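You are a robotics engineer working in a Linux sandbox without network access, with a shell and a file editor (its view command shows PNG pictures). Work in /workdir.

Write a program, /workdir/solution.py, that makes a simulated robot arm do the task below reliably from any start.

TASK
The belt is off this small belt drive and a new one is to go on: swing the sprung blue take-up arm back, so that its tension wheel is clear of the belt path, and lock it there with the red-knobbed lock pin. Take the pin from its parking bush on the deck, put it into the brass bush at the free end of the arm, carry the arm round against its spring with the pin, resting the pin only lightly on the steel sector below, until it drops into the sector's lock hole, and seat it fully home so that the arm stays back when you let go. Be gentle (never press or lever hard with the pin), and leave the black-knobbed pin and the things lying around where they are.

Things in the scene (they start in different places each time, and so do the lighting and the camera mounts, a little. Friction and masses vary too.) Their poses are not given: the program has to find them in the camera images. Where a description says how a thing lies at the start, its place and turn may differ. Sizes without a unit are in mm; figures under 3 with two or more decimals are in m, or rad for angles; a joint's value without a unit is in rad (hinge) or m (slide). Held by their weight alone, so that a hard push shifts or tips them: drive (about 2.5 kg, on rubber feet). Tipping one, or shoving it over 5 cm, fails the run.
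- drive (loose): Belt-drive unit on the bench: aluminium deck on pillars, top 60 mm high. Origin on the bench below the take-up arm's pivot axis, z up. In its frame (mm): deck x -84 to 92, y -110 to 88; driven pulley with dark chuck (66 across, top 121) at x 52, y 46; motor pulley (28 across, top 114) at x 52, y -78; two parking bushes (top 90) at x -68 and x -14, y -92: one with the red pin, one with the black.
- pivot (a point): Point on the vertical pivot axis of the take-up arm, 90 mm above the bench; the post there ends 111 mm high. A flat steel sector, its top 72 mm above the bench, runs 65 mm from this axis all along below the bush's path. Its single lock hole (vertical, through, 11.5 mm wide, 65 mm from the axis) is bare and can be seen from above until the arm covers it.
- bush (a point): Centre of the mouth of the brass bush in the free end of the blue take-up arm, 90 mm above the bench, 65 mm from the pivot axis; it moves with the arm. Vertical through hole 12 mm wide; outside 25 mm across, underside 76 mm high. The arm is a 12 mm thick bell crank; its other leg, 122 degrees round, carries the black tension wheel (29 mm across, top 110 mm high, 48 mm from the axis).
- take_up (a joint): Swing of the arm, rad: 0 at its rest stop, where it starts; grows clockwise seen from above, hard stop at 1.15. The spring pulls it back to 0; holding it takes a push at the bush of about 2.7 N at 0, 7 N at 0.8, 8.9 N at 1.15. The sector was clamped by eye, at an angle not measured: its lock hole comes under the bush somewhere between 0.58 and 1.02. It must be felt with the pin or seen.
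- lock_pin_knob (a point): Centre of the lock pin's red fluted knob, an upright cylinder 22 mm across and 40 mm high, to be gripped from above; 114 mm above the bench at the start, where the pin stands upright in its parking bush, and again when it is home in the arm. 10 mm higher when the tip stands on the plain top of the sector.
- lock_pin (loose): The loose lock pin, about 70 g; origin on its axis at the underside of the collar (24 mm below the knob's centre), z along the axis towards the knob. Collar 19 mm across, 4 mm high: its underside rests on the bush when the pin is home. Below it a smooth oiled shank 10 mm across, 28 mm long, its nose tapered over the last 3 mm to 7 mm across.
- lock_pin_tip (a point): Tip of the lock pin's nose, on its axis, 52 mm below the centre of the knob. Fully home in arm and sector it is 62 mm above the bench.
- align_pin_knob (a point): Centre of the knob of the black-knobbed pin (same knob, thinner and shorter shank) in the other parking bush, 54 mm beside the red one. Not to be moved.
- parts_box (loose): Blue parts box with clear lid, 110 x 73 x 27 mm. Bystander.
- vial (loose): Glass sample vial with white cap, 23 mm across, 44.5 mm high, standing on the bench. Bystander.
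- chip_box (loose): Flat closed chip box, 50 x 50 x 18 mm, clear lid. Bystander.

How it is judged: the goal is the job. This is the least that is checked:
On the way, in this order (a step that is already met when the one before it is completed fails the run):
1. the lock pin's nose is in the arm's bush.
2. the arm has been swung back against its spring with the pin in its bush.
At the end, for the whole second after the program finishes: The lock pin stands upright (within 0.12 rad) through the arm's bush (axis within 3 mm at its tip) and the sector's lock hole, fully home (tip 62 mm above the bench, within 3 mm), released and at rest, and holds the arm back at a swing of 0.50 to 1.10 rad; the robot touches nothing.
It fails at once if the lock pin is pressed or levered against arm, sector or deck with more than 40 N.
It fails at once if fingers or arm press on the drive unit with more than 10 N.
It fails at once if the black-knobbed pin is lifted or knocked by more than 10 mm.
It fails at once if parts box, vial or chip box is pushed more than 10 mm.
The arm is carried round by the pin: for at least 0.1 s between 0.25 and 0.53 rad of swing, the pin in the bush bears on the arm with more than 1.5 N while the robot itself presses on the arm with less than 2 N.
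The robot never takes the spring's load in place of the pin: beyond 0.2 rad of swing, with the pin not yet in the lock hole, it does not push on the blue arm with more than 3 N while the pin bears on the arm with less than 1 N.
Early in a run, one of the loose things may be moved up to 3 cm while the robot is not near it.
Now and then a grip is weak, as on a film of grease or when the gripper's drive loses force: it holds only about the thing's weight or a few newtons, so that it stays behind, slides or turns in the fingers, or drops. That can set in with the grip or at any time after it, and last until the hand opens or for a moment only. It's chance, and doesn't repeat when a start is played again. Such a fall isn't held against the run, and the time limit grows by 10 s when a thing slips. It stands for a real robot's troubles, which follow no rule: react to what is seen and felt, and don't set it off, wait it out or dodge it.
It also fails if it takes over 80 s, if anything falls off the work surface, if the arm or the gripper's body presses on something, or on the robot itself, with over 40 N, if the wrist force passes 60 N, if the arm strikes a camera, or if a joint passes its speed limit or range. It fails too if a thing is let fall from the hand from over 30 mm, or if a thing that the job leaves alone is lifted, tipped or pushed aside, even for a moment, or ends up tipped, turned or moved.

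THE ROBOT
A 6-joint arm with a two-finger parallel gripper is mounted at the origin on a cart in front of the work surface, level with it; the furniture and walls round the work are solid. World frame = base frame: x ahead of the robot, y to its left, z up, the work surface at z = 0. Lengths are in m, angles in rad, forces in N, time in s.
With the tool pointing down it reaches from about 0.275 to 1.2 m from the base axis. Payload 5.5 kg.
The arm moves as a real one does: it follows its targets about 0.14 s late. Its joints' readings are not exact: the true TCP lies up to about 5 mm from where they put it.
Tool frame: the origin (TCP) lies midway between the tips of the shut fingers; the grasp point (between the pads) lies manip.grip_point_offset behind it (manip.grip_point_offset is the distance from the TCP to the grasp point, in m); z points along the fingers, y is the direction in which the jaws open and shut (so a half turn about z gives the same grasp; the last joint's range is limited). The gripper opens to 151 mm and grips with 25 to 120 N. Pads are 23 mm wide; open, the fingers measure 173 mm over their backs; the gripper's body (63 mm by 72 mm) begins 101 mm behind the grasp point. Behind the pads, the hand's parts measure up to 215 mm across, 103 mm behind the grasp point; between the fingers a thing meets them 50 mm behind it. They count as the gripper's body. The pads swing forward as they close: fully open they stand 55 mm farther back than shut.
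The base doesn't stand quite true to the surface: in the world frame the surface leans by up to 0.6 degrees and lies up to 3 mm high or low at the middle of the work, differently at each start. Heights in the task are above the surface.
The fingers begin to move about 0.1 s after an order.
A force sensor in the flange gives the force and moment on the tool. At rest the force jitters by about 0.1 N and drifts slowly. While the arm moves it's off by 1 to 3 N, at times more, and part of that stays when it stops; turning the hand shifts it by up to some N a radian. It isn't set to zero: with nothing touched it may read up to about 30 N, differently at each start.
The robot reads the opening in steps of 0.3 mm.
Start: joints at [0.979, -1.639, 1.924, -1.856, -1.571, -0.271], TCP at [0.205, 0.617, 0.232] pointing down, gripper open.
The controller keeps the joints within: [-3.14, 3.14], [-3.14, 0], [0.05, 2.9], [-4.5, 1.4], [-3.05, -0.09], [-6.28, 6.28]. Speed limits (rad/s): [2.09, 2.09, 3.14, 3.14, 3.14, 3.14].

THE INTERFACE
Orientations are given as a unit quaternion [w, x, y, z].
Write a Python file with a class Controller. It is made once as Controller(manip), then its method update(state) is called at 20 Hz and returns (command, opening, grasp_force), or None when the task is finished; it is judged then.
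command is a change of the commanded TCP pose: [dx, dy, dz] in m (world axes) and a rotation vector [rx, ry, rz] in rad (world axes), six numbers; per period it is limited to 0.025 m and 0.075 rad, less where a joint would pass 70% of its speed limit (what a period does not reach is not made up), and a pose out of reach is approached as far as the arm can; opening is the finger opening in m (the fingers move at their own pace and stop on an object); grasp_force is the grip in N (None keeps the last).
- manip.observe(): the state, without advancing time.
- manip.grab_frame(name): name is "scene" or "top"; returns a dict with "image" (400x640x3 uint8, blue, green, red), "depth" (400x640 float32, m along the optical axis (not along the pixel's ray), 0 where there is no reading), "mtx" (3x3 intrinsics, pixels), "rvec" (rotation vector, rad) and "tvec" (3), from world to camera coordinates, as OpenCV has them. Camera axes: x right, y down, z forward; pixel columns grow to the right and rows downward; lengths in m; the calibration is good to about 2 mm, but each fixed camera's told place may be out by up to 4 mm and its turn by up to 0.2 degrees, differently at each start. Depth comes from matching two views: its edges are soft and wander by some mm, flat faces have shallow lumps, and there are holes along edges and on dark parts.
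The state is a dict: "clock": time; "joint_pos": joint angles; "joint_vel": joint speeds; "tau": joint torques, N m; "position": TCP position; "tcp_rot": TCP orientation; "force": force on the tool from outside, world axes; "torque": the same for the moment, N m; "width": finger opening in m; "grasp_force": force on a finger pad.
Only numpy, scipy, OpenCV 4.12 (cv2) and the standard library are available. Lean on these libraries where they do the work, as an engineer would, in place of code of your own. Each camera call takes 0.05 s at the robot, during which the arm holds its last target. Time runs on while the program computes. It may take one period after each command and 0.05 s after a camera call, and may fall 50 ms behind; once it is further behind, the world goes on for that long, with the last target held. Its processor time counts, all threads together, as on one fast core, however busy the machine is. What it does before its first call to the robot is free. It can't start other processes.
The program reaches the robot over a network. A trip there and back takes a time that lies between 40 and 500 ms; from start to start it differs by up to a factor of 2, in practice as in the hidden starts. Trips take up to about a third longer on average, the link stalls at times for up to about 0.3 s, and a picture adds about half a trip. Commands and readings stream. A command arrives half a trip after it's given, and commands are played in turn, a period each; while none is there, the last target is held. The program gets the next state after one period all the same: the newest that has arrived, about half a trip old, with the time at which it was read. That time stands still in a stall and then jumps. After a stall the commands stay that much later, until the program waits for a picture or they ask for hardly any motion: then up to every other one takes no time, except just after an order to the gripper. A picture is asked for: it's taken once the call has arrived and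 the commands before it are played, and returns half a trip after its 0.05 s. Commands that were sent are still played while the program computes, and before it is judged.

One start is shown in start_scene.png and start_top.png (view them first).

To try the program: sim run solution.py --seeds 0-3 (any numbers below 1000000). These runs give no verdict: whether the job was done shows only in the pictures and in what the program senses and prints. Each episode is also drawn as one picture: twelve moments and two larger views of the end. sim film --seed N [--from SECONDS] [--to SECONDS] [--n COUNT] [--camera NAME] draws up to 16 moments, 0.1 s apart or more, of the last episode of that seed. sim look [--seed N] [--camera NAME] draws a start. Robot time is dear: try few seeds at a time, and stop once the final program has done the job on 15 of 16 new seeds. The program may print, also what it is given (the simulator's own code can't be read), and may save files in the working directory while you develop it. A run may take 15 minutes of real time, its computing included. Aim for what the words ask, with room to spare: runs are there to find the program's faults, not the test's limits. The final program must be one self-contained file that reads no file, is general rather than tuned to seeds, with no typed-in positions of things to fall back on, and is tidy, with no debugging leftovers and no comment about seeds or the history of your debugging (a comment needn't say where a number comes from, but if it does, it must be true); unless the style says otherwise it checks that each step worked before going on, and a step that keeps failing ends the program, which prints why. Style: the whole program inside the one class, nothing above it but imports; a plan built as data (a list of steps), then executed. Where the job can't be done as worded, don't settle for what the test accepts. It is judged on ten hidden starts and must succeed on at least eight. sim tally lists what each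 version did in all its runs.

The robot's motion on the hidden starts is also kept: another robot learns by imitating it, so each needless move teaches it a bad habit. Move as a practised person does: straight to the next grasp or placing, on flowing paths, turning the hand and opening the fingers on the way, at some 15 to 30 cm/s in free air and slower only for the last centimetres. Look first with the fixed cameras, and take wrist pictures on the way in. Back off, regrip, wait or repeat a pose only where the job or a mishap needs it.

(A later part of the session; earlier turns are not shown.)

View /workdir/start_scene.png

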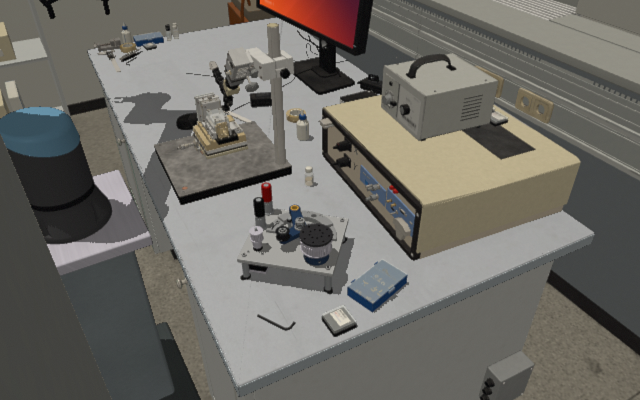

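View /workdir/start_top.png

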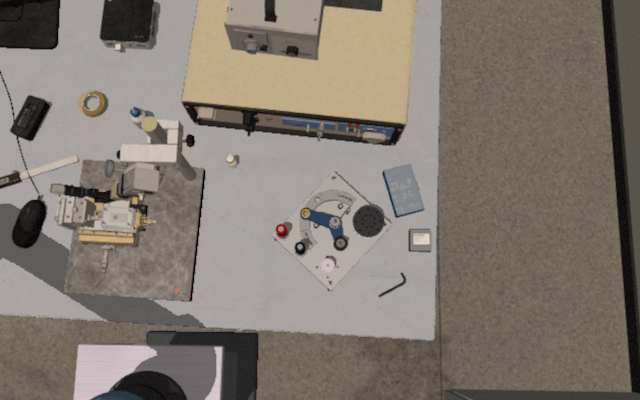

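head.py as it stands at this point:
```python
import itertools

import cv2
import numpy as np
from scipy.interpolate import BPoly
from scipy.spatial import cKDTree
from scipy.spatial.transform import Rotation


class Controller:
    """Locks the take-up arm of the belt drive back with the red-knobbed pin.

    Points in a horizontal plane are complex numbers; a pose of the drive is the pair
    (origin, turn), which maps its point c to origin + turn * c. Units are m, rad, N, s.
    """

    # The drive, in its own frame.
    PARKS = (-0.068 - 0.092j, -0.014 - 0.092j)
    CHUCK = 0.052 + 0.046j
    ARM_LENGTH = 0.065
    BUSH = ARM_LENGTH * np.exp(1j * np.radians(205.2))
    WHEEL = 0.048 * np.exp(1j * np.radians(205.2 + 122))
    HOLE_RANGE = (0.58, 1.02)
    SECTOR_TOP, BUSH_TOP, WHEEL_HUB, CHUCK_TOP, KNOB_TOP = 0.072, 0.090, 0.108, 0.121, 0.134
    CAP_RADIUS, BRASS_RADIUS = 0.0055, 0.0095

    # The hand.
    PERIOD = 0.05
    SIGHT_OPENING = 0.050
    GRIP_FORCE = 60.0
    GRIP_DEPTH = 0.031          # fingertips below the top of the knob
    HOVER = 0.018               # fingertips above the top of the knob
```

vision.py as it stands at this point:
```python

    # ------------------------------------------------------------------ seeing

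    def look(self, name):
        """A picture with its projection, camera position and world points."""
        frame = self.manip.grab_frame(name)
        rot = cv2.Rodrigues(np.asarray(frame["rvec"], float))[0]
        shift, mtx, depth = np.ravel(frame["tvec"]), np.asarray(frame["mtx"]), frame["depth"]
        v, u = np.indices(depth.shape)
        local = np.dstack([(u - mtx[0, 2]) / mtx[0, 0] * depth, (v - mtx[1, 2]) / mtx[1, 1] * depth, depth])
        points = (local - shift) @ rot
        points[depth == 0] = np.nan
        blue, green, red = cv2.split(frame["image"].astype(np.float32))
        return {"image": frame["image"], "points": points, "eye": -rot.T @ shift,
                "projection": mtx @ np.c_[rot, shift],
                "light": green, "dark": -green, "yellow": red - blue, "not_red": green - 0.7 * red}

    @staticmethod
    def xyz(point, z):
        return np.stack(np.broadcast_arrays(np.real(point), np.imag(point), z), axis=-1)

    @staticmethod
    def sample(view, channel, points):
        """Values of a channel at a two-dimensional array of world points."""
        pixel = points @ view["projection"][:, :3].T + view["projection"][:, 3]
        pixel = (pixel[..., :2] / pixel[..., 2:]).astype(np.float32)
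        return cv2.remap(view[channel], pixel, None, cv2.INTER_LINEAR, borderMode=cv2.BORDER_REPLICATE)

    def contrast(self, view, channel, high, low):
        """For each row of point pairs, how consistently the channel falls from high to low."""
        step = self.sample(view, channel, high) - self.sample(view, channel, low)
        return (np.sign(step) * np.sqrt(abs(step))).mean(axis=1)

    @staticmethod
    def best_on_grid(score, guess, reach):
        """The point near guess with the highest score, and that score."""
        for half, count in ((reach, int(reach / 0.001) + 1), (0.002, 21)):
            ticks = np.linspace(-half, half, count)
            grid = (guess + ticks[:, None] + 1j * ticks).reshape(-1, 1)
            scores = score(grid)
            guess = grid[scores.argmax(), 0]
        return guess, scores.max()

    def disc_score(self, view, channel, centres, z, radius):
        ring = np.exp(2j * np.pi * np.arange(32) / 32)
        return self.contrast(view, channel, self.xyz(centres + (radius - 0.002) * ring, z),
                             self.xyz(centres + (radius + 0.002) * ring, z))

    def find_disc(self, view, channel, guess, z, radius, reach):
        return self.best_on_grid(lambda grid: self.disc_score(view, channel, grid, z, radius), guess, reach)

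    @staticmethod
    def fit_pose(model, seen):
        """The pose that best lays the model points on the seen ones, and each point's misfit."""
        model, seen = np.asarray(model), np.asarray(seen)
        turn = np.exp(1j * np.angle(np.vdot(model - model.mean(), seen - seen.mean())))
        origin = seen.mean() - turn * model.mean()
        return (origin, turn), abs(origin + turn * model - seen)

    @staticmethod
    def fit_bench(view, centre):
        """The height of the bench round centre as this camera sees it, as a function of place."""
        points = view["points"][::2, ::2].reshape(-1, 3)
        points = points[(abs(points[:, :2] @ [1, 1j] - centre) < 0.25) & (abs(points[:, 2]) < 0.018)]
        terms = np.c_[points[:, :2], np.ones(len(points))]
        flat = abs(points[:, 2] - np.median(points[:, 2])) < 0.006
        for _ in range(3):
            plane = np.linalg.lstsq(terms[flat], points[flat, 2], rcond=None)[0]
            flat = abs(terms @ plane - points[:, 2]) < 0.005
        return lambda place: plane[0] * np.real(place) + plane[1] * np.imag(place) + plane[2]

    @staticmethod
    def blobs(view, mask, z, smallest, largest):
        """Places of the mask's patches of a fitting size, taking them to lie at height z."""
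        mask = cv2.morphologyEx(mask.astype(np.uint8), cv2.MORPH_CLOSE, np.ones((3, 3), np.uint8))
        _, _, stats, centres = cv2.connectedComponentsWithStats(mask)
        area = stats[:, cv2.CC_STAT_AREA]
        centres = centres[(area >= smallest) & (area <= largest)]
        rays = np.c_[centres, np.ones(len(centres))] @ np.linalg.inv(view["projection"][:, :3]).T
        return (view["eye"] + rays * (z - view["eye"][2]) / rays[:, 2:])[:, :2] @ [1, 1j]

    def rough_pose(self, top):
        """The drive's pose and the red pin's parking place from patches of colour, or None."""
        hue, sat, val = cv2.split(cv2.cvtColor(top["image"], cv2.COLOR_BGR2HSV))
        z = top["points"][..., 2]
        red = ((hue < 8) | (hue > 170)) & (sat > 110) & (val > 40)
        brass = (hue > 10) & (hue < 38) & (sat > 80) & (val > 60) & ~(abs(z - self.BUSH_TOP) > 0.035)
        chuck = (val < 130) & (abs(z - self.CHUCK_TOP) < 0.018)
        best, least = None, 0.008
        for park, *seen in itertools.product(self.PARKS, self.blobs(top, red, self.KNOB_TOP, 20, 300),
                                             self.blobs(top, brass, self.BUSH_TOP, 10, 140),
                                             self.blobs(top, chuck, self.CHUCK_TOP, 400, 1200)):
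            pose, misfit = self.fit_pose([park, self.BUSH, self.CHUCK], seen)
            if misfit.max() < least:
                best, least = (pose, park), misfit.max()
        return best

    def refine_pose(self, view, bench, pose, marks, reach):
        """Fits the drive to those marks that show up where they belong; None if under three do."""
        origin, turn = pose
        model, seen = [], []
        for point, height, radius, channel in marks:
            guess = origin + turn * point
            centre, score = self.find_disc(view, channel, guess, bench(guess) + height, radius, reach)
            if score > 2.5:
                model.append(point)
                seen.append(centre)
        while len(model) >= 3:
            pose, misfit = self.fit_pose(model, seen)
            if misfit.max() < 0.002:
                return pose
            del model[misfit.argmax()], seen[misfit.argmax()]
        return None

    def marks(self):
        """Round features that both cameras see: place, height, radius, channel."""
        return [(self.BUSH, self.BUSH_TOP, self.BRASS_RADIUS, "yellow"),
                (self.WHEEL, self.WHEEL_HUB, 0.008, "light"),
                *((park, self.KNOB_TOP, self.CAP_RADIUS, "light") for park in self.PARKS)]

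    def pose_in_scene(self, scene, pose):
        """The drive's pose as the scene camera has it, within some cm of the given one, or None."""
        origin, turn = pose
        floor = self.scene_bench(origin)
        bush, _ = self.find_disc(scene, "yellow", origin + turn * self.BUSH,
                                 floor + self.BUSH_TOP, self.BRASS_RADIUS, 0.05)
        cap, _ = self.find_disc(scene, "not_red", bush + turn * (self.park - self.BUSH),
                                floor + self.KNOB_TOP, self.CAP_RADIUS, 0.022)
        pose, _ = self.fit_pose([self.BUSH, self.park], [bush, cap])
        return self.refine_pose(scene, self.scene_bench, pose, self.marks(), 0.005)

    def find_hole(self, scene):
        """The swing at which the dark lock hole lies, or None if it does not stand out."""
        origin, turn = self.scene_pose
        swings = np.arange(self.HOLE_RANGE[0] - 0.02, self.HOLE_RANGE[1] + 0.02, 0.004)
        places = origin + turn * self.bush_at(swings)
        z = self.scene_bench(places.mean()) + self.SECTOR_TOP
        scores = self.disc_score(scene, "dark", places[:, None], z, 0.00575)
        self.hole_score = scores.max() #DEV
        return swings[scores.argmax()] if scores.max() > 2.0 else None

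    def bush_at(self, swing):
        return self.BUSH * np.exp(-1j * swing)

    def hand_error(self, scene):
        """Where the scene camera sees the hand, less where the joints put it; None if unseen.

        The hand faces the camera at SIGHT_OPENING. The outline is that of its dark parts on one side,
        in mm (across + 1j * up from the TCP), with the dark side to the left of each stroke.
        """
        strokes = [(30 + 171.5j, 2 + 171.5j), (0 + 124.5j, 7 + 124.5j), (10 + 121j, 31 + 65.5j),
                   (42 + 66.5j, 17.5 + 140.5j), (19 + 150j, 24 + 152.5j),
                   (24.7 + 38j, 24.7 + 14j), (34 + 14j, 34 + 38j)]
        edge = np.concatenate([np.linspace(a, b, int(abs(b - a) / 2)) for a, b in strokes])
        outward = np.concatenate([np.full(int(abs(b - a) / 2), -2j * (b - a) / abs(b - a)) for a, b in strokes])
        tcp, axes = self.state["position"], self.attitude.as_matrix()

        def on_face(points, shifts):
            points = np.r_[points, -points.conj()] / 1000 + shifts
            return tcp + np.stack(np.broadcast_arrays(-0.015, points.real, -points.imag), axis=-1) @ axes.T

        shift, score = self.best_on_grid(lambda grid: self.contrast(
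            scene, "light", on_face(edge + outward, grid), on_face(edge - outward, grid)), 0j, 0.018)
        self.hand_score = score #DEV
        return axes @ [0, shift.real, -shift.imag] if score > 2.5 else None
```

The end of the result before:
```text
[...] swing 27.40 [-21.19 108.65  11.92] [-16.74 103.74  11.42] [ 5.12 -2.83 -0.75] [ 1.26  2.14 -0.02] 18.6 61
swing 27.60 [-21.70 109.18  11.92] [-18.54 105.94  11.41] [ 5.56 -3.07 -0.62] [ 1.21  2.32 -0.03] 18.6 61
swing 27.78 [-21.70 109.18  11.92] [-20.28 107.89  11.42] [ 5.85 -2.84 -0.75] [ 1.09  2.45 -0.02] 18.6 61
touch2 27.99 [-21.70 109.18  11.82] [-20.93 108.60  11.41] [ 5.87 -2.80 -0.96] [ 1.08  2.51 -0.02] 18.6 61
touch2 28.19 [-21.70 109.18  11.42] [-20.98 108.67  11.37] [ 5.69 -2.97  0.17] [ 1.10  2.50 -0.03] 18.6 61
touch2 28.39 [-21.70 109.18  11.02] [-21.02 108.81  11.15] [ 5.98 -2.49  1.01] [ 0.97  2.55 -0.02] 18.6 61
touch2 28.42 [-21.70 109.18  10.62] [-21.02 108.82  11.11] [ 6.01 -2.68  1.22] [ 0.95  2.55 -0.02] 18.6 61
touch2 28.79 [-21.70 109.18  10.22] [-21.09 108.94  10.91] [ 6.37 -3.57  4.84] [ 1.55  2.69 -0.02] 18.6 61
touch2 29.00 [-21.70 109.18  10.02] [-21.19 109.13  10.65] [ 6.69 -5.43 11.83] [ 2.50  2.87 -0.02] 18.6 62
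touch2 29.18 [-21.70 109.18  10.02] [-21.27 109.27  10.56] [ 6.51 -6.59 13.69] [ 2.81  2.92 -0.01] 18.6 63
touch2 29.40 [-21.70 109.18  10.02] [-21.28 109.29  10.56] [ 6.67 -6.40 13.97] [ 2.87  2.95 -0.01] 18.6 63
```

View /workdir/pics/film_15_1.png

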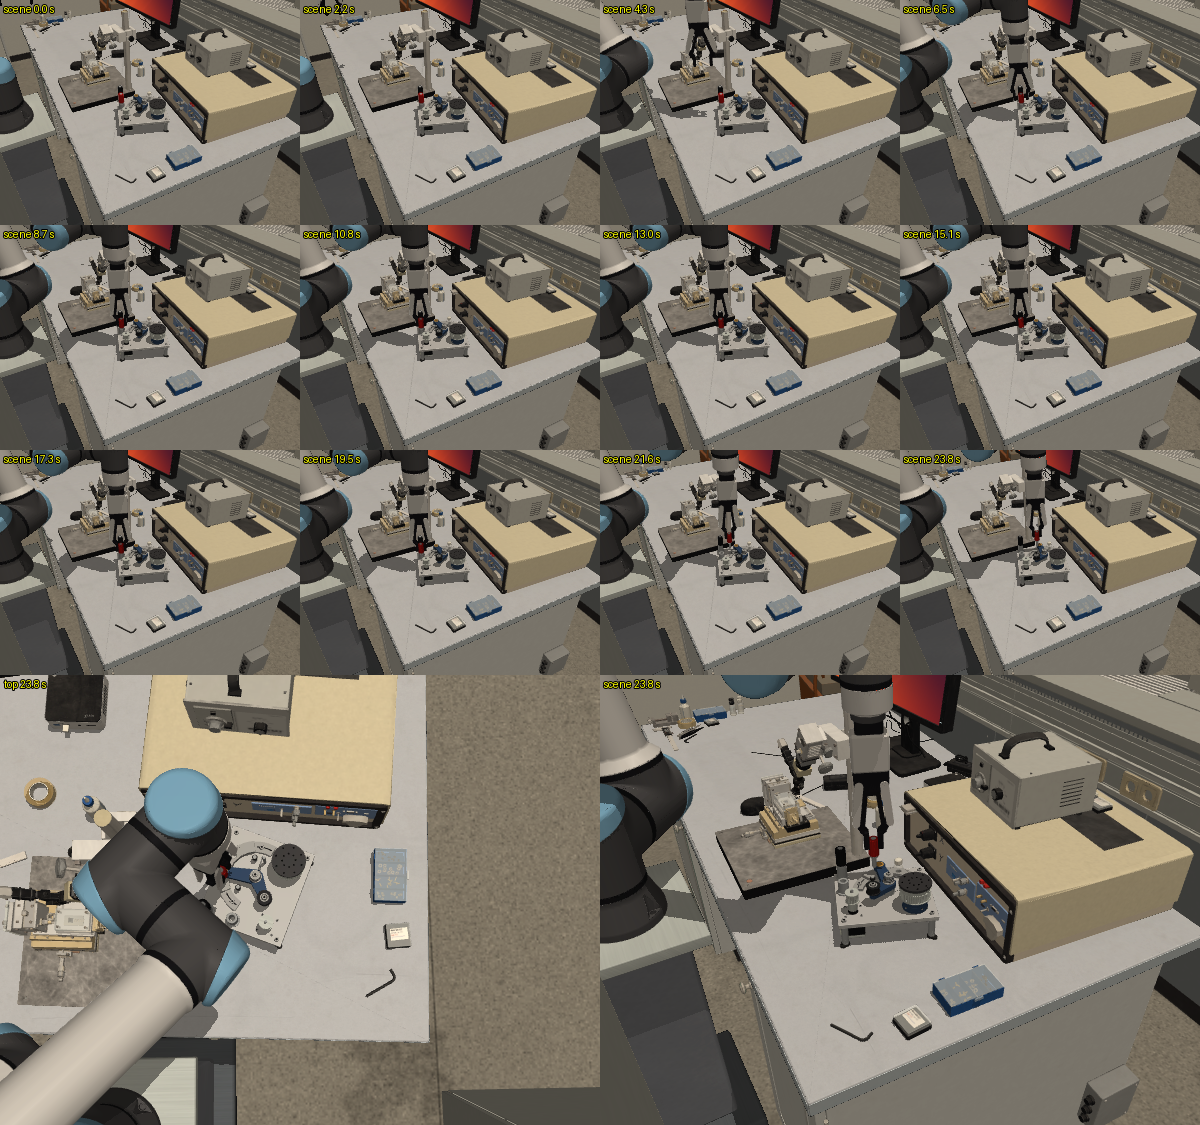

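```bash
cd /workdir; cat > t6.py <<'E'
import pickle,glob,time
exec(open('head.py').read()+open('vision.py').read())
np.set_printoptions(precision=1,suppress=True,linewidth=220)
class M:
    def grab_frame(s,f): return f
T=[]
for fn in sorted(glob.glob('data/h*')):
    d=pickle.load(open(fn,'rb'));fr=[a[1] for a in d[1]]
    s=Controller();s.manip=M();top=s.look(fr[0]);sc=s.look(fr[1]);v=s.look(fr[2]);t2=s.look(fr[3])
    pose,s.park=s.rough_pose(top);b=s.fit_bench(top,pose[0]);s.scene_bench=s.fit_bench(sc,pose[0])
    pose=s.refine_pose(top,b,pose,s.marks()+[(s.CHUCK,s.CHUCK_TOP,.033,'dark')],.006);sp=s.pose_in_scene(sc,pose)
    s.state=st=d[0][-1][0];q=st['tcp_rot'];s.attitude=Rotation.from_quat([*q[1:],q[0]]);A=s.attitude.as_matrix();p=st['position']
    k=pose[0]+pose[1]*s.park;K=s.xyz(k,b(k)+.134)
    k2=sp[0]+sp[1]*s.park;K2=s.xyz(k2,s.scene_bench(k2)+.134);e=s.hand_error(v)
    L=(v['points']-p-e)@A;dx=np.median(L[...,0][(abs(L[...,1])<.025)&(abs(L[...,2]+.205)<.025)&(abs(L[...,0])<.06)])+.021
    ray=p+[0,0,.1]-v['eye'];e2=e+ray/(ray@A[:,0])*dx
    def dz(view,bench,pose):
        P=view['points'];c=(P[...,:2]@[1,1j]-pose[0])/pose[1];h=P[...,2]-bench(P[...,:2]@[1,1j])
        return np.array([np.median(h[(abs(c-s.CHUCK)<.022)&(h>.1)])-.121,np.median(h[(abs(c.real-.03)<.05)&(abs(c.imag+.04)<.06)&(abs(h-.06)<.008)])-.06])*1e3
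    t2['blue']=-t2['yellow'];best=max((s.find_disc(t2,'blue',complex(*p[:2]),p[2]+.455,r,.03)[::-1]+(r,) for r in np.arange(.036,.056,.002)),key=lambda a:a[0])
    ce=s.xyz(best[1]-complex(*p[:2]),0)
    print(fn,'top',(K-p)@A*1e3,'top-cap',(K-p-ce)@A*1e3,round(best[2],3),'scene',(K2-e2-p)@A*1e3,'dx %.1f'%(dx*1e3),dz(top,b,pose),dz(v,s.scene_bench,sp))
    a,c=np.mgrid[.08:-.08:300j,.08:-.08:300j];X=p+np.dstack([a,c,a*0+.455]);T.append(s.sample(t2,'image',X))
cv2.imwrite('o.png',np.hstack(T))
E
python3 t6.py
```

View /workdir/o.png

```text
data/h14087.pkl top [ 2.7  2.7 21.7] top-cap [11.1  9.6 21.7] 0.044 scene [ 4.6  7.3 16.1] dx -0.2 [ 0.  -0.5] [ 0.2 -0.8]
data/h317.pkl top [ 0.7  1.5 15.9] top-cap [ 5.   3.8 15.9] 0.044 scene [ 1.6  3.2 13.9] dx 0.3 [ 0.1 -0.2] [-1.4  0.2]
data/h5031.pkl top [-0.5 -0.2 10.7] top-cap [ 2.7  2.6 10.7] 0.044 scene [-2.8  0.  11.8] dx 2.7 [-0.9 -1.8] [-2.4 -0.3]
data/h5967.pkl top [-0.2  0.1 11.8] top-cap [ 3.   1.6 11.8] 0.044 scene [-2.4  1.2 11. ] dx 0.7 [-1.1 -0.5] [ 0.3 -0.8]
data/h9431.pkl top [ 1.   1.7 18.7] top-cap [ 1.5 -0.2 18.7] 0.044 scene [-3.2 -2.4 12.9] dx -3.0 [-0.1 -0.8] [-0.7  0.4]
data/h9542.pkl top [-0.6 -0.2 15.1] top-cap [ 3.8  1.5 15.1] 0.044 scene [-0.4 -1.3 10.3] dx -0.8 [ 0.1 -0.3] [-1.4  0.5]
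```

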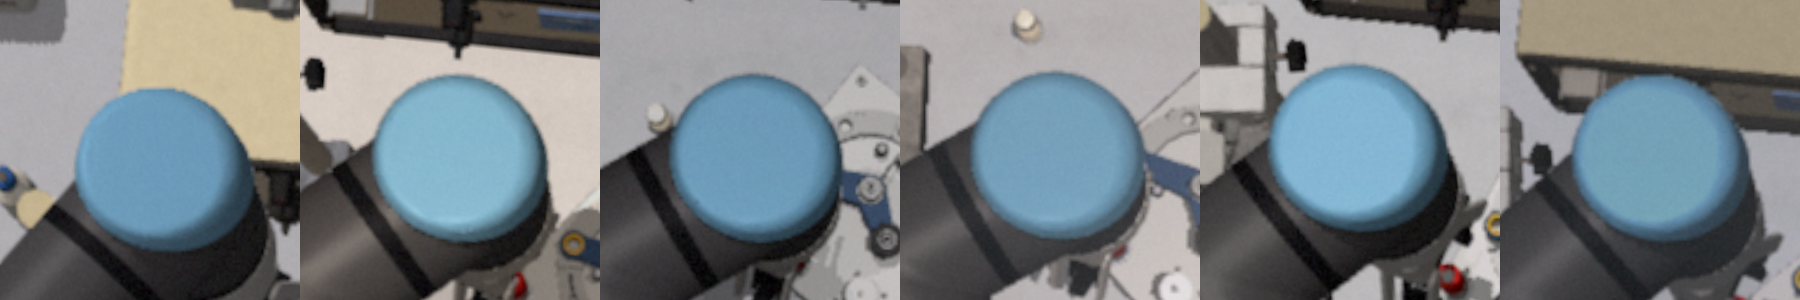

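```bash
cd /workdir; python3 - <<'E'
h=open('head.py').read();v=open('vision.py').read()
h=h.replace("GRIP_FORCE = 60.0","CLOSE_FORCE, GRIP_FORCE = 25.0, 80.0").replace("SIGHT_OPENING = 0.050","SIGHT_OPENING, NEAR_OPENING = 0.050, 0.034")
h=h.replace("\n    # The hand.","""
    # Lift of the pin above its home height with its tip on the sector, and level with a bush's mouth.
    ON_SECTOR, AT_MOUTH = 0.010, 0.028

    # The hand.""")
v=v.replace('"not_red": green - 0.7 * red}','\n                "not_red": np.minimum(1.25 * green - red, 0)}').replace('red - blue, \n','red - blue,\n')
v=v.replace("        return axes @ [0, shift.real, -shift.imag] if score > 2.5 else None\n",'''        error = axes @ [0, shift.real, -shift.imag]
        # The depth of the body's flat front, 21 mm before the axis, fixes the rest: along the line of sight.
        local = (scene["points"] - tcp - error) @ axes
        front = local[(abs(local - [-0.021, 0, -0.205]) < 0.025).all(axis=-1), 0]
        if score < 2.5 or len(front) < 30:
            return None
        ray = tcp + [0, 0, 0.1] - scene["eye"]
        return error + ray / (ray @ axes[:, 0]) * (np.median(front) + 0.021)

    def find_cap(self, scene, guess, reach):
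        """The cap of the red knob, taken to be level with guess, in the robot's terms; None if unseen."""
        x, y, z = guess + self.scene_error
        centre, score = self.find_disc(scene, "not_red", complex(x, y), z, self.CAP_RADIUS, reach)
        self.note("cap", score, (self.xyz(centre, z) - self.scene_error - guess) @ self.attitude.as_matrix() * 1e3) #DEV
        return self.xyz(centre, z) - self.scene_error if score > 2.5 else None
''')
main='''    LEAD = 0.0008               # most that the target runs ahead of the hand when feeling for contact
    UP = np.array([0.0, 0.0, 1.0])
    TRIES = 4

    def __init__(self, manip):
        self.manip = manip
        # Each step: its name, what it does, and the step to go on with if it fails.
        # A step that works leads to the next one, unless it returns another's name.
        self.plan = [
            ("survey", self.survey, "survey"),
            ("approach", self.approach, None),
            ("sight", self.sight, "sight"),
            ("grasp", self.grasp_parked, "regrasp"),
            ("draw", self.draw, "regrasp"),
            ("enter", self.enter, "regrasp"),
            ("rest", self.rest_on_sector, "regrasp"),
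            ("swing", self.swing_to_hole, "regrasp"),
            ("seat", self.seat, "regrasp"),
            ("release", self.release, "regrasp"),
            ("regrasp", self.regrasp, "regrasp"),
        ]
        self.commands = self.execute()
        self.state = self.target = self.attitude = self.upright = self.force_zero = None
        self.opening, self.grip = self.SIGHT_OPENING, self.CLOSE_FORCE
        self.holding = False
        self.top_pose = self.scene_pose = self.top_bench = self.scene_bench = None
        self.park = self.hole = self.route = self.scene_error = None
        self.anchor = None      # the TCP that would hold the pin at home height on the pivot axis
        self.trim = np.zeros(3)  # correction to that, felt during the present grip
        self.swing = 0.0

    def update(self, state):
        self.state = state
        if self.target is None:
            self.target = np.array(state["position"], float)
            self.attitude = Rotation.from_quat(np.roll(state["tcp_rot"], -1))
            self.force_zero = np.array(state["force"], float)
        command = next(self.commands, None)
        return None if command is None else (command, self.opening, self.grip)

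    def execute(self):
        """Runs the plan. Steps are generators of commands and raise RuntimeError when they fail."""
        names = [name for name, _, _ in self.plan]
        failures = dict.fromkeys(names, 0)
        name = names[0]
        while name != "done":
            index = names.index(name)
            _, action, fallback = self.plan[index]
            self.tag = name #DEV
            try:
                name = (yield from action()) or names[index + 1]
            except RuntimeError as reason:
                failures[name] += 1
                print(f"{self.state['clock']:.1f} s: {name} failed: {reason}")
                if fallback is None or failures[name] >= self.TRIES:
                    print("Giving up: the arm is not locked back.")
                    return
                name = fallback
                yield from self.hold(2)
        print(f"{self.state['clock']:.1f} s: arm locked back at {self.swing:.2f} rad.")

    # ------------------------------------------------------------------ steps

    def survey(self):
        """Finds the drive, the red pin and the lock hole, and a clear way there."""
        top, scene = self.look("top"), self.look("scene")
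        pose, self.park = self.need(self.rough_pose(top), "no drive with a red pin in the top picture")
        self.top_bench, self.scene_bench = self.fit_bench(top, pose[0]), self.fit_bench(scene, pose[0])
        self.top_pose = self.need(self.pose_in_top(top, pose), "the drive's parts do not fit its drawing")
        self.scene_pose = self.need(self.pose_in_scene(scene, self.top_pose), "no drive in the scene picture")
        self.hole = self.find_hole(scene)
        knob = self.top_pose[0] + self.top_pose[1] * self.park
        # With the jaws square to the scene camera, it sees both fingers and the knob between them.
        self.upright = Rotation.from_euler("xz", [np.pi, np.angle(knob - complex(*scene["eye"][:2]))])
        self.route = self.plan_route([top, scene], self.xyz(knob, self.top_bench(knob) + self.KNOB_TOP + self.HOVER))
        self.note("survey", np.round(self.top_pose[0], 3), np.degrees(np.angle(self.top_pose[1])), self.park, self.hole, self.hole_score) #DEV
        yield from self.hold(1)

    def approach(self):
        yield from self.move(self.route, 0.30, self.upright)
        yield from self.settle()

    def sight(self):
        """Measures hand and knob in one picture, which cancels the errors of camera and joints."""
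        scene = self.look("scene")
        pose = self.need(self.pose_in_scene(scene, self.scene_pose), "lost sight of the drive")
        self.scene_error = self.need(self.hand_error(scene), "cannot make out the hand")
        (old_origin, old_turn), (origin, turn) = self.scene_pose, pose
        shifts = origin - old_origin + (turn - old_turn) * np.array([self.park, self.BUSH])
        if abs(shifts).max() > 0.002 or abs(np.angle(turn / self.top_pose[1])) > 0.04:
            moved = (self.top_pose[0] + origin - old_origin, turn)
            self.top_pose = self.pose_in_top(self.look("top"), moved) or moved
            self.note("MOVED", shifts * 1e3, np.degrees(np.angle([turn / old_turn, turn / self.top_pose[1]]))) #DEV
        self.scene_pose = pose
        knob = origin + turn * self.park
        guess = self.xyz(knob, self.scene_bench(knob) + self.KNOB_TOP) - self.scene_error
        cap = self.need(self.find_cap(scene, guess, 0.003), "the red pin is not in its parking bush")
        self.anchor = cap - self.GRIP_DEPTH * self.UP - self.from_pivot(self.park)
        self.note("sight", self.hand_score, (cap - self.target) @ self.attitude.as_matrix() * 1e3) #DEV
        yield from self.hold(1)

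    def grasp_parked(self):
        yield from self.grasp(self.tcp_at(self.park, 0), self.upright)
        self.trim[2] += self.lift_at(self.park)

    def draw(self):
        """Draws the pin out of its parking bush."""
        yield from self.move([self.tcp_at(self.park, self.AT_MOUTH + 0.008)], 0.12)
        slip = self.slip()
        if slip > 0.004:
            yield from self.move([self.tcp_at(self.park, min(slip + 0.006, self.AT_MOUTH + 0.008))], 0.06)
            raise RuntimeError("the pin slid in the fingers")

    def enter(self):
        """Carries the pin over to the arm and feels its nose into the bush."""
        mouth = self.tcp_at(self.BUSH, self.AT_MOUTH + 0.0012)
        yield from self.move([self.target + 0.008 * self.UP, mouth + 0.018 * self.UP,
                              mouth + 0.012 * self.UP, mouth], 0.15)
        centre = self.trim.copy()
        for offset in [0, *(0.003 * np.exp(1j * np.radians([0, 180, 60, 240, 120, 300])))]:
            if offset:
                self.trim = centre + self.upright.apply(self.xyz(offset, 0))
                mouth = self.tcp_at(self.BUSH, self.lift_at(self.BUSH) + 0.001)
                yield from self.move([self.target + 0.002 * self.UP, mouth + 0.001 * self.UP, mouth], 0.03)
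            if (yield from self.feel_down(self.BUSH, self.AT_MOUTH - 0.002)):
                return
        raise RuntimeError("the nose does not go into the bush")

    def rest_on_sector(self):
        """Lowers the pin through the bush until its tip touches the sector."""
        slip = self.slip()
        margin = slip + 0.003 if slip > 0.0015 else 0.0015
        yield from self.move([self.tcp_at(self.BUSH, self.ON_SECTOR + margin)], 0.04)
        if slip > 0.004:
            raise RuntimeError("the pin slid in the fingers")
        if (yield from self.feel_down(self.BUSH, self.ON_SECTOR - 0.003, touch=2.0, lead=0.0005)):
            raise RuntimeError("the sector is not felt under the pin")
        self.note("sector", self.lift_at(self.BUSH) * 1e3, self.trim * 1e3) #DEV
        self.trim[2] += self.lift_at(self.BUSH) - self.ON_SECTOR

    def swing_to_hole(self):
        """Carries the arm round to where the hole was seen; failing that, feels for it along the sector."""
        first, last = self.HOLE_RANGE[0] - 0.04, self.HOLE_RANGE[1] + 0.06
        legs = [(first, 0.03)] if self.hole is None else [
            (self.hole + 0.018, 0.03), (self.hole + 0.08, 0.003), (self.hole - 0.08, 0.003)]
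        for goal, speed in legs + [(last, 0.003), (first, 0.003)]:
            while self.swing != goal:
                yield from self.slide(goal, speed)
                place, load = self.bush_at(self.swing), self.force()
                self.note("over hole", self.swing, self.lift_at(place) * 1e3, self.spring_load(), self.trim * 1e3) #DEV
                if (yield from self.feel_down(place, self.ON_SECTOR - 0.004, side_load=load)):
                    return
                self.trim[2] += self.lift_at(place) - self.ON_SECTOR
        raise RuntimeError("no lock hole felt along the sector")

    def seat(self):
        """Presses the pin home and hands the spring's load over to the lock hole."""
        place = self.bush_at(self.swing)
        free = yield from self.feel_down(place, -0.002, touch=7.0, side_load=self.force())
        lift = self.lift_at(place)
        self.note("seat", free, lift * 1e3, self.trim * 1e3) #DEV
        limit = self.swing - 0.09
        while self.spring_load() > 2.5:
            if self.swing < limit:
                raise RuntimeError("the lock hole does not take the spring's load")
            step = self.from_pivot(self.bush_at(self.swing - 0.003)) - self.from_pivot(self.bush_at(self.swing))
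            self.swing -= 0.003
            yield self.go(self.target + step)
        if free or lift > 0.0015:
            raise RuntimeError("the collar is not felt to land on the bush")

    def release(self):
        """Lets go, withdraws and checks that the pin keeps the arm back."""
        yield from self.let_go()
        home = self.tcp_at(self.bush_at(self.swing), self.GRIP_DEPTH)
        self.need(self.find_cap(self.look("scene"), home, 0.008), "the pin did not stay in the lock hole")
        return "done"

    def regrasp(self):
        """After a mishap: lets go, looks where the pin stands and takes it afresh."""
        if self.holding and self.swing > 0 and self.spring_load() > 2.5:
            yield from self.swing_back()
        yield from self.let_go()
        self.trim = np.zeros(3)
        scene = self.look("scene")
        stands = [("draw", self.park, 0, 0.0), ("swing", self.BUSH, self.ON_SECTOR, 0.0)]
        if self.swing > self.HOLE_RANGE[0] - 0.1:
            stands.append(("seat", self.bush_at(self.hole or self.swing), 0, self.hole or self.swing))
        for resume, place, lift, swing in stands:
            cap = self.find_cap(scene, self.tcp_at(place, lift + self.GRIP_DEPTH), 0.011)
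            if cap is not None:
                break
        else:
            raise RuntimeError("the pin stands in none of the bushes")
        # The pin may lean about the middle of its bush: take it as it stands, then set it upright.
        foot = self.tcp_at(place, self.GRIP_DEPTH - self.KNOB_TOP + self.BUSH_TOP - 0.007)
        axis = (cap - foot) / np.linalg.norm(cap - foot) if resume == "swing" else self.UP
        yield from self.grasp(cap - self.GRIP_DEPTH * axis, Rotation.from_rotvec(np.cross(self.UP, axis)) * self.upright)
        if resume == "swing":
            yield from self.move([self.tcp_at(place, lift + 0.0005)], 0.03, self.upright)
        else:
            self.trim = self.state["position"] - self.tcp_at(place, lift)
        self.swing = swing
        return resume

    # ------------------------------------------------------------------ handling

    @staticmethod
    def need(value, reason):
        if value is None:
            raise RuntimeError(reason)
        return value

    def from_pivot(self, place):
        """The world vector from the pivot to a place on the drive, following the bench's lean."""
        offset = self.top_pose[1] * place
        return self.xyz(offset, self.top_bench(offset) - self.top_bench(0))

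    def tcp_at(self, place, lift):
        """The TCP that holds the pin over a place on the drive, lifted above home height."""
        return self.anchor + self.trim + self.from_pivot(place) + lift * self.UP

    def lift_at(self, place):
        return self.state["position"][2] - self.tcp_at(place, 0)[2]

    def force(self):
        return self.state["force"] - self.force_zero

    def outward(self):
        """The direction of the take-up arm, from pivot to bush."""
        return self.xyz(self.top_pose[1] * self.bush_at(self.swing) / self.ARM_LENGTH, 0)

    def spring_load(self):
        return self.force() @ np.cross(self.UP, self.outward())

    def slip(self):
        """How far the pin has slid down in the fingers, from a picture."""
        scene = self.look("scene")
        held = self.state["position"] + self.GRIP_DEPTH * self.UP
        cap = self.need(self.find_cap(scene, held, 0.05), "the pin is not in the hand")
        ahead, aside, _ = self.upright.inv().apply(cap - held)
        if abs(aside) > 0.006:
            raise RuntimeError("the pin is not between the fingers")
        ray = held - scene["eye"]
        return ahead * ray[2] / np.hypot(*ray[:2])

    def grasp(self, tcp, attitude):
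        """Comes down over the knob along the fingers' direction, narrowing them on the way, and grips."""
        back = attitude.apply([0, 0, -1])
        path = self.move([tcp + 0.05 * back, tcp + 0.045 * back, tcp + 0.03 * back, tcp], 0.12, attitude, limit=7.0)
        for command in path:
            if np.linalg.norm(self.target - tcp) < 0.02:
                self.opening = self.NEAR_OPENING
            yield command
        while self.opening > 0.017:
            self.opening -= 0.003
            yield from self.hold(1)
        self.force_zero = np.array(self.state["force"])
        self.opening, self.grip = 0.0, self.GRIP_FORCE
        yield self.go(self.target + 0.0004 * back)  # the pads swing forward as they squeeze
        for _ in range(16):
            if self.state["grasp_force"] > 0.8 * self.GRIP_FORCE:
                break
            yield from self.hold(1)
        self.note("grasp", self.state["width"], self.state["grasp_force"], self.force()) #DEV
        if not 0.014 < self.state["width"] < 0.025:
            raise RuntimeError("the fingers did not close on the knob")
        self.holding = True

    def let_go(self):
        """Opens the fingers and rises clear of the knob."""
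        self.holding = False
        self.opening, self.grip = self.SIGHT_OPENING, self.CLOSE_FORCE
        for _ in range(20):
            if self.state["width"] > 0.026:
                break
            yield from self.hold(1)
        clear = self.anchor[2] + self.ON_SECTOR + self.GRIP_DEPTH + self.HOVER
        yield from self.move([np.r_[self.target[:2], clear]], 0.15, limit=np.inf)

    def feel_down(self, place, lift, touch=5.0, lead=LEAD, side_load=None):
        """Lowers the pin, giving way sideways. True if it gets down to lift, False if it is stopped.

        The target never runs more than lead ahead of the hand as last read, so the force stays
        small however late the readings come. side_load is a sideways force to be kept up.
        """
        loaded = side_load is not None
        sag = self.target[2] - self.state["position"][2] if loaded else 0.0
        pressed = 0
        for _ in range(160):
            if self.lift_at(place) <= lift:
                return True
            force = self.force()
            pressed = pressed + 1 if force[2] > touch else 0
            level = self.state["position"][2] + sag
            if pressed >= 3:
                yield self.go(np.r_[self.target[:2], level - 0.0001])
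                return False
            side = (force - side_load if loaded else force)[:2]
            self.trim[:2] += 1.5e-5 * (side - np.clip(side, -0.8, 0.8))
            z = np.clip(level - lead, self.target[2] - lead / 4, self.target[2])
            yield self.go(np.r_[self.tcp_at(place, 0)[:2], z])
        raise RuntimeError("the hand does not get down")

    def slide(self, goal, speed):
        """Carries the arm towards a swing, the tip resting on the sector; stops early if the tip sinks."""
        start, slack = self.swing, 0
        lift = self.target[2] - self.tcp_at(self.bush_at(start), 0)[2]
        if start == 0:
            lift += 0.0003  # the hand dips as it takes up the spring's load
        for share in self.profile(abs(goal - start) * self.ARM_LENGTH, speed):
            self.swing = goal - (1 - share) * (goal - start)
            place, force = self.bush_at(self.swing), self.force()
            slack = slack + 1 if self.swing > 0.3 and self.spring_load() < 1.0 else 0
            if slack > 5:
                raise RuntimeError("the spring's load is not on the pin")
            if np.linalg.norm(force) > 20:
                raise RuntimeError("the arm does not move freely")
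            radial = force @ self.outward()
            self.trim += 1.0e-5 * (radial - np.clip(radial, -1.0, 1.0)) * self.outward()
            lift += 8e-6 * (force[2] - 2.5)
            yield self.go(self.tcp_at(place, lift))
            if start > 0 and self.lift_at(place) < self.ON_SECTOR - 0.0004:
                break
        yield from self.hold(3)

    def swing_back(self):
        """Eases the arm back towards its rest stop, for as long as the spring pulls on the pin."""
        start = self.swing
        offset = self.target - self.tcp_at(self.bush_at(start), 0) + 0.0005 * self.UP
        for share in self.profile(start * self.ARM_LENGTH, 0.03):
            if self.spring_load() < 1.0:
                return
            self.swing = (1 - share) * start
            yield self.go(self.tcp_at(self.bush_at(self.swing), 0) + offset)

    # ------------------------------------------------------------------ moving

    def go(self, position, attitude=None):
        """The command that takes the target to a pose."""
        if self.holding and self.state["width"] < 0.012:
            self.holding = False
            raise RuntimeError("the pin slipped out of the fingers")
        attitude = self.attitude if attitude is None else attitude
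        command = np.r_[position - self.target, (attitude * self.attitude.inv()).as_rotvec()]
        self.target, self.attitude = np.array(position), attitude
        return command

    def hold(self, periods):
        for _ in range(periods):
            yield np.zeros(6)

    def settle(self):
        for _ in range(30):
            if np.linalg.norm(self.state["position"] - self.target) < 0.003:
                return
            yield from self.hold(1)
        raise RuntimeError("the hand did not reach its target")

    def profile(self, length, speed):
        """The share of a way covered after each period, starting and stopping smoothly."""
        ramp = 0.25 + speed
        count = int(np.ceil(max(length / speed + ramp, 1.5 * ramp) / self.PERIOD))
        times = (np.arange(count) + 0.5) * self.PERIOD
        covered = np.cumsum(np.sin(np.pi / 2 * np.minimum(np.minimum(times, times[::-1]) / ramp, 1)) ** 2)
        return covered / covered[-1]

    def curve(self, controls, count):
        """Points of the Bezier curve from the present target, and the way covered up to each."""
        points = BPoly(np.array([self.target, *controls])[:, None], [0, 1])(np.linspace(0, 1, count))
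        return points, np.r_[0, np.cumsum(np.linalg.norm(np.diff(points, axis=0), axis=1))]

    def move(self, controls, speed, attitude=None, limit=15.0):
        """Follows a Bezier curve, turning the hand on the way; fails if the force passes limit."""
        points, way = self.curve(controls, 200)
        start = self.attitude
        turn = np.zeros(3) if attitude is None else (attitude * start.inv()).as_rotvec()
        for share in self.profile(max(way[-1], speed * np.linalg.norm(turn)), speed):
            if np.linalg.norm(self.force()) > limit:
                yield self.go(self.target + np.clip(self.state["position"] - self.target, -0.01, 0.01))
                raise RuntimeError("the hand met something on its way")
            yield self.go(np.array([np.interp(share * way[-1], way, column) for column in points.T]),
                          Rotation.from_rotvec(share * turn) * start)

    def plan_route(self, views, goal):
        """Bezier control points of a short way to above goal that keeps the hand clear of tall things."""
        points = np.concatenate([view["points"][::3, ::3].reshape(-1, 3) for view in views])
        points = points[points[:, 2] > self.KNOB_TOP + 0.01]
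        places, hand = points[:, :2] @ [1, 1j], complex(*self.target[:2])
        off_robot = abs(places - hand * np.clip((places / hand).real, 0, 1)) > 0.25
        obstacles = cKDTree(points[off_robot])
        heights, radii = np.array([0.02, 0.07, 0.13, 0.2, 0.28]), np.array([0.04, 0.06, 0.05, 0.05, 0.06])
        line = goal - self.target
        aside = np.cross(line, self.UP) / np.hypot(*line[:2])

        def cost(controls):
            path, way = self.curve(controls, 40)
            gaps = obstacles.query(path[:, None] + heights[:, None] * self.UP, distance_upper_bound=0.12)[0] - radii
            crowding = np.maximum(0.05 - gaps.min(axis=1), 0) + np.maximum(0.31 - np.hypot(*path[:, :2].T), 0)
            return way[-1] + 200 * np.sum(crowding ** 2)

        return min(([self.target + 0.45 * line + bow / 2 * aside + rise * self.UP,
                     self.target + 0.95 * line + bow * aside + rise * self.UP, goal + 0.08 * self.UP, goal]
                    for bow in np.arange(-0.05, 0.31, 0.05) for rise in np.arange(0.05, 0.36, 0.05)), key=cost)
'''
v=v.replace("    def pose_in_scene(",'''    def pose_in_top(self, top, pose):
        """The drive's pose as the top camera has it, within some mm of the given one, or None."""
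        chuck = (self.CHUCK, self.CHUCK_TOP, 0.033, "dark")
        return self.refine_pose(top, self.top_bench, pose, self.marks() + [chuck], 0.006)

    def pose_in_scene(''').replace('''grab_frame(name)
''','''grab_frame(name)
        self.state = self.manip.observe()
''')
open('src.py','w').write(h+main+v)
E
cat > devtail.py <<'E'

import pickle
np.set_printoptions(precision=2,suppress=True,linewidth=200)
Base=Controller
class Controller(Base):
    def __init__(s,m):
        super().__init__(m);s.log=[];s.tag='';s.n=0
    def note(s,*a): print(' %.1f'%s.state['clock'],*[round(float(x),4) if isinstance(x,(float,np.floating)) else x for x in a])
    def look(s,name):
        v=super().look(name);s.n+=1
        if s.tag=='regrasp': pickle.dump((v,s.state),open('runs/%s_%s%d.pk'%(s.id,name,s.n),'wb'))
        return v
    def update(s,st):
        if not s.log: s.id='%d'%abs(st['force'][0]*1000);print('id',s.id);s.f=open('runs/%s.txt'%s.id,'w')
        r=super().update(st);F=s.force();s.log.append((s.tag,np.linalg.norm(F),F[2]))
        if s.anchor is not None:
            R=s.upright.as_matrix()*[1,1,-1]
            s.f.write(('%-7s %5.2f |'+' %7.2f'*3+' |'+' %7.2f'*3+' |'+' %5.1f'*3+' | w %.1f g %.0f sw %.3f\n')%(s.tag,st['clock'],*(s.target-s.anchor)@R*1e3,*(st['position']-s.anchor)@R*1e3,*F@R,st['width']*1e3,st['grasp_force'],s.swing));s.f.flush()
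        if r is None: print({t:round(float(max(l[1] for l in s.log if l[0]==t)),1) for t in dict.fromkeys(l[0] for l in s.log)})
        return r
E
cat > mk.sh <<'E'
cat src.py devtail.py > dev.py; grep -v '#DEV' src.py > solution.py
E
mkdir -p runs; sh mk.sh; sim run dev.py --seeds 0-3
```

```text
seed 0: ran (23.12 s, 0.11 s of it while the program computed)
  peaks (forces smoothed over 0.04 s; joint_speed as a share of its limit): {'wrist_N': 15.3, 'joint_speed': 0.49}
  printed:
    id 9295
     0.3 survey (0.484-0.382j) -154.5619 (-0.014-0.092j) 0.644 6.5276
     4.9 cap 6.0955 [0.18 0.36 0.  ]
     4.9 sight 6.9681 [-3.97 -2.57 12.12]
     6.3 grasp 0.0181 69.7157 [-1.41  1.3   6.91]
     7.2 cap 5.5417 [-4.92 -0.47 -0.  ]
     9.9 cap 6.14 [-3.04 -0.73 -0.  ]
     13.6 sector 10.5112 [0.24 0.   0.63]
     15.4 over hole 0.662 10.1913 6.9567 [0.24 0.   1.14]
     19.9 seat False 0.0285 [ 0.68 -0.43  1.14]
     21.8 cap 7.7027 [ 1.45 -3.39 -0.  ]
    21.8 s: arm locked back at 0.63 rad.
    {'survey': 0.1, 'approach': 2.8, 'sight': 0.6, 'grasp': 6.4, 'draw': 7.2, 'enter': 2.3, 'rest': 5.0, 'swing': 9.3, 'seat': 15.7, 'release': 6.4}
seed 1: ran (22.64 s, 0.13 s of it while the program computed)
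  peaks (forces smoothed over 0.04 s; joint_speed as a share of its limit): {'wrist_N': 15.46, 'joint_speed': 0.48}
  printed:
    id 2759
     0.3 survey (0.494-0.282j) -111.7463 (-0.014-0.092j) 0.88 5.8932
     4.7 cap 8.0882 [0.07 0.19 0.  ]
     4.7 sight 8.6491 [-2.19  5.22 15.42]
     6.1 grasp 0.0178 80.2113 [-0.99  1.78  8.38]
     7.0 cap 5.7493 [-5.42 -0.61 -0.  ]
     9.6 cap 5.4436 [-4.53 -0.54 -0.  ]
     13.1 sector 10.4418 [-0.    0.    0.68]
     15.5 over hole 0.898 10.402 7.9584 [-0.    0.03  1.12]
     19.3 seat False 0.3957 [0.05 0.03 1.12]
     21.3 cap 5.5197 [ 0.43 -5.35 -0.  ]
    21.3 s: arm locked back at 0.86 rad.
    {'survey': 0.2, 'approach': 2.6, 'sight': 0.4, 'grasp': 11.8, 'draw': 8.6, 'enter': 2.0, 'rest': 4.9, 'swing': 11.7, 'seat': 15.5, 'release': 5.5}
seed 2: ran (35.1 s, 0.12 s of it while the program computed)
  peaks (forces smoothed over 0.04 s; joint_speed as a share of its limit): {'wrist_N': 22.56, 'joint_speed': 0.49}
  printed:
    id 692
     0.4 survey (0.45-0.318j) -119.5595 (-0.068-0.092j) 0.948 6.3511
     4.9 cap 8.3141 [ 0.04 -0.45 -0.  ]
     4.9 sight 8.6465 [-1.96 -2.23 18.03]
     6.4 grasp 0.0175 80.3049 [-0.87  1.14  6.25]
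     7.3 cap 7.871 [-4.57 -0.1  -0.  ]
     10.0 cap 8.3212 [-2.04 -0.26 -0.  ]
     12.3 sector 9.7188 [ 0.05 -0.    0.72]
     14.8 over hole 0.966 9.2215 7.5888 [-0.32 -0.27  0.44]
     17.9 seat False 1.9739 [-0.35 -0.26  0.44]
    18.7 s: seat failed: the collar is not felt to land on the bush
     22.6 cap 0.0 [-16.91  -7.21  -0.  ]
     22.6 cap 8.0632 [-0.04  0.45  0.  ]
     23.9 grasp 0.0184 69.3753 [-1.72  0.99  8.44]
     26.9 over hole 0.966 11.0829 9.4451 [-0.52 -0.58  0.  ]
     31.7 seat False 0.891 [ 0.81 -1.4   0.  ]
     33.8 cap 7.8207 [ 2.63 -3.64 -0.  ]
    33.8 s: arm locked back at 0.92 rad.
    {'survey': 0.1, 'approach': 2.4, 'sight': 0.6, 'grasp': 16.2, 'draw': 6.4, 'enter': 2.5, 'rest': 3.0, 'swing': 11.8, 'seat': 22.5, 'regrasp': 12.2, 'release': 5.5}
seed 3: ran (20.38 s, 0.11 s of it while the program computed)
  peaks (forces smoothed over 0.04 s; joint_speed as a share of its limit): {'wrist_N': 13.65, 'joint_speed': 0.47}
  printed:
    id 8491
     0.2 survey (0.437-0.368j) -137.2031 (-0.068-0.092j) 0.808 6.9143
     4.7 cap 5.0828 [-0.63  0.06  0.  ]
     4.7 sight 7.9899 [-0.53 -0.42 14.75]
     6.0 grasp 0.0184 68.4201 [-2.26  2.62 11.79]
     6.9 cap 5.1374 [-4.83 -0.03 -0.  ]
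     9.2 cap 4.7624 [-1.69 -0.34 -0.  ]
     10.8 sector 10.4075 [-0.02 -0.02  0.52]
     13.1 over hole 0.826 10.3055 7.5886 [-0.02 -0.02  0.93]
     17.2 seat False 0.2847 [ 0.24 -0.01  0.93]
     19.1 cap 4.8735 [ 3.91 -5.47 -0.  ]
    19.1 s: arm locked back at 0.79 rad.
    {'survey': 0.1, 'approach': 3.6, 'sight': 0.2, 'grasp': 10.8, 'draw': 12.3, 'enter': 2.4, 'rest': 5.5, 'swing': 10.4, 'seat': 13.8, 'release': 5.5}
seed 0 drawn, picture: /workdir/pics/film_19_0.png
seed 1 drawn, picture: /workdir/pics/film_19_1.png
seed 2 drawn, picture: /workdir/pics/film_19_2.png
seed 3 drawn, picture: /workdir/pics/film_19_3.png
4 run
```

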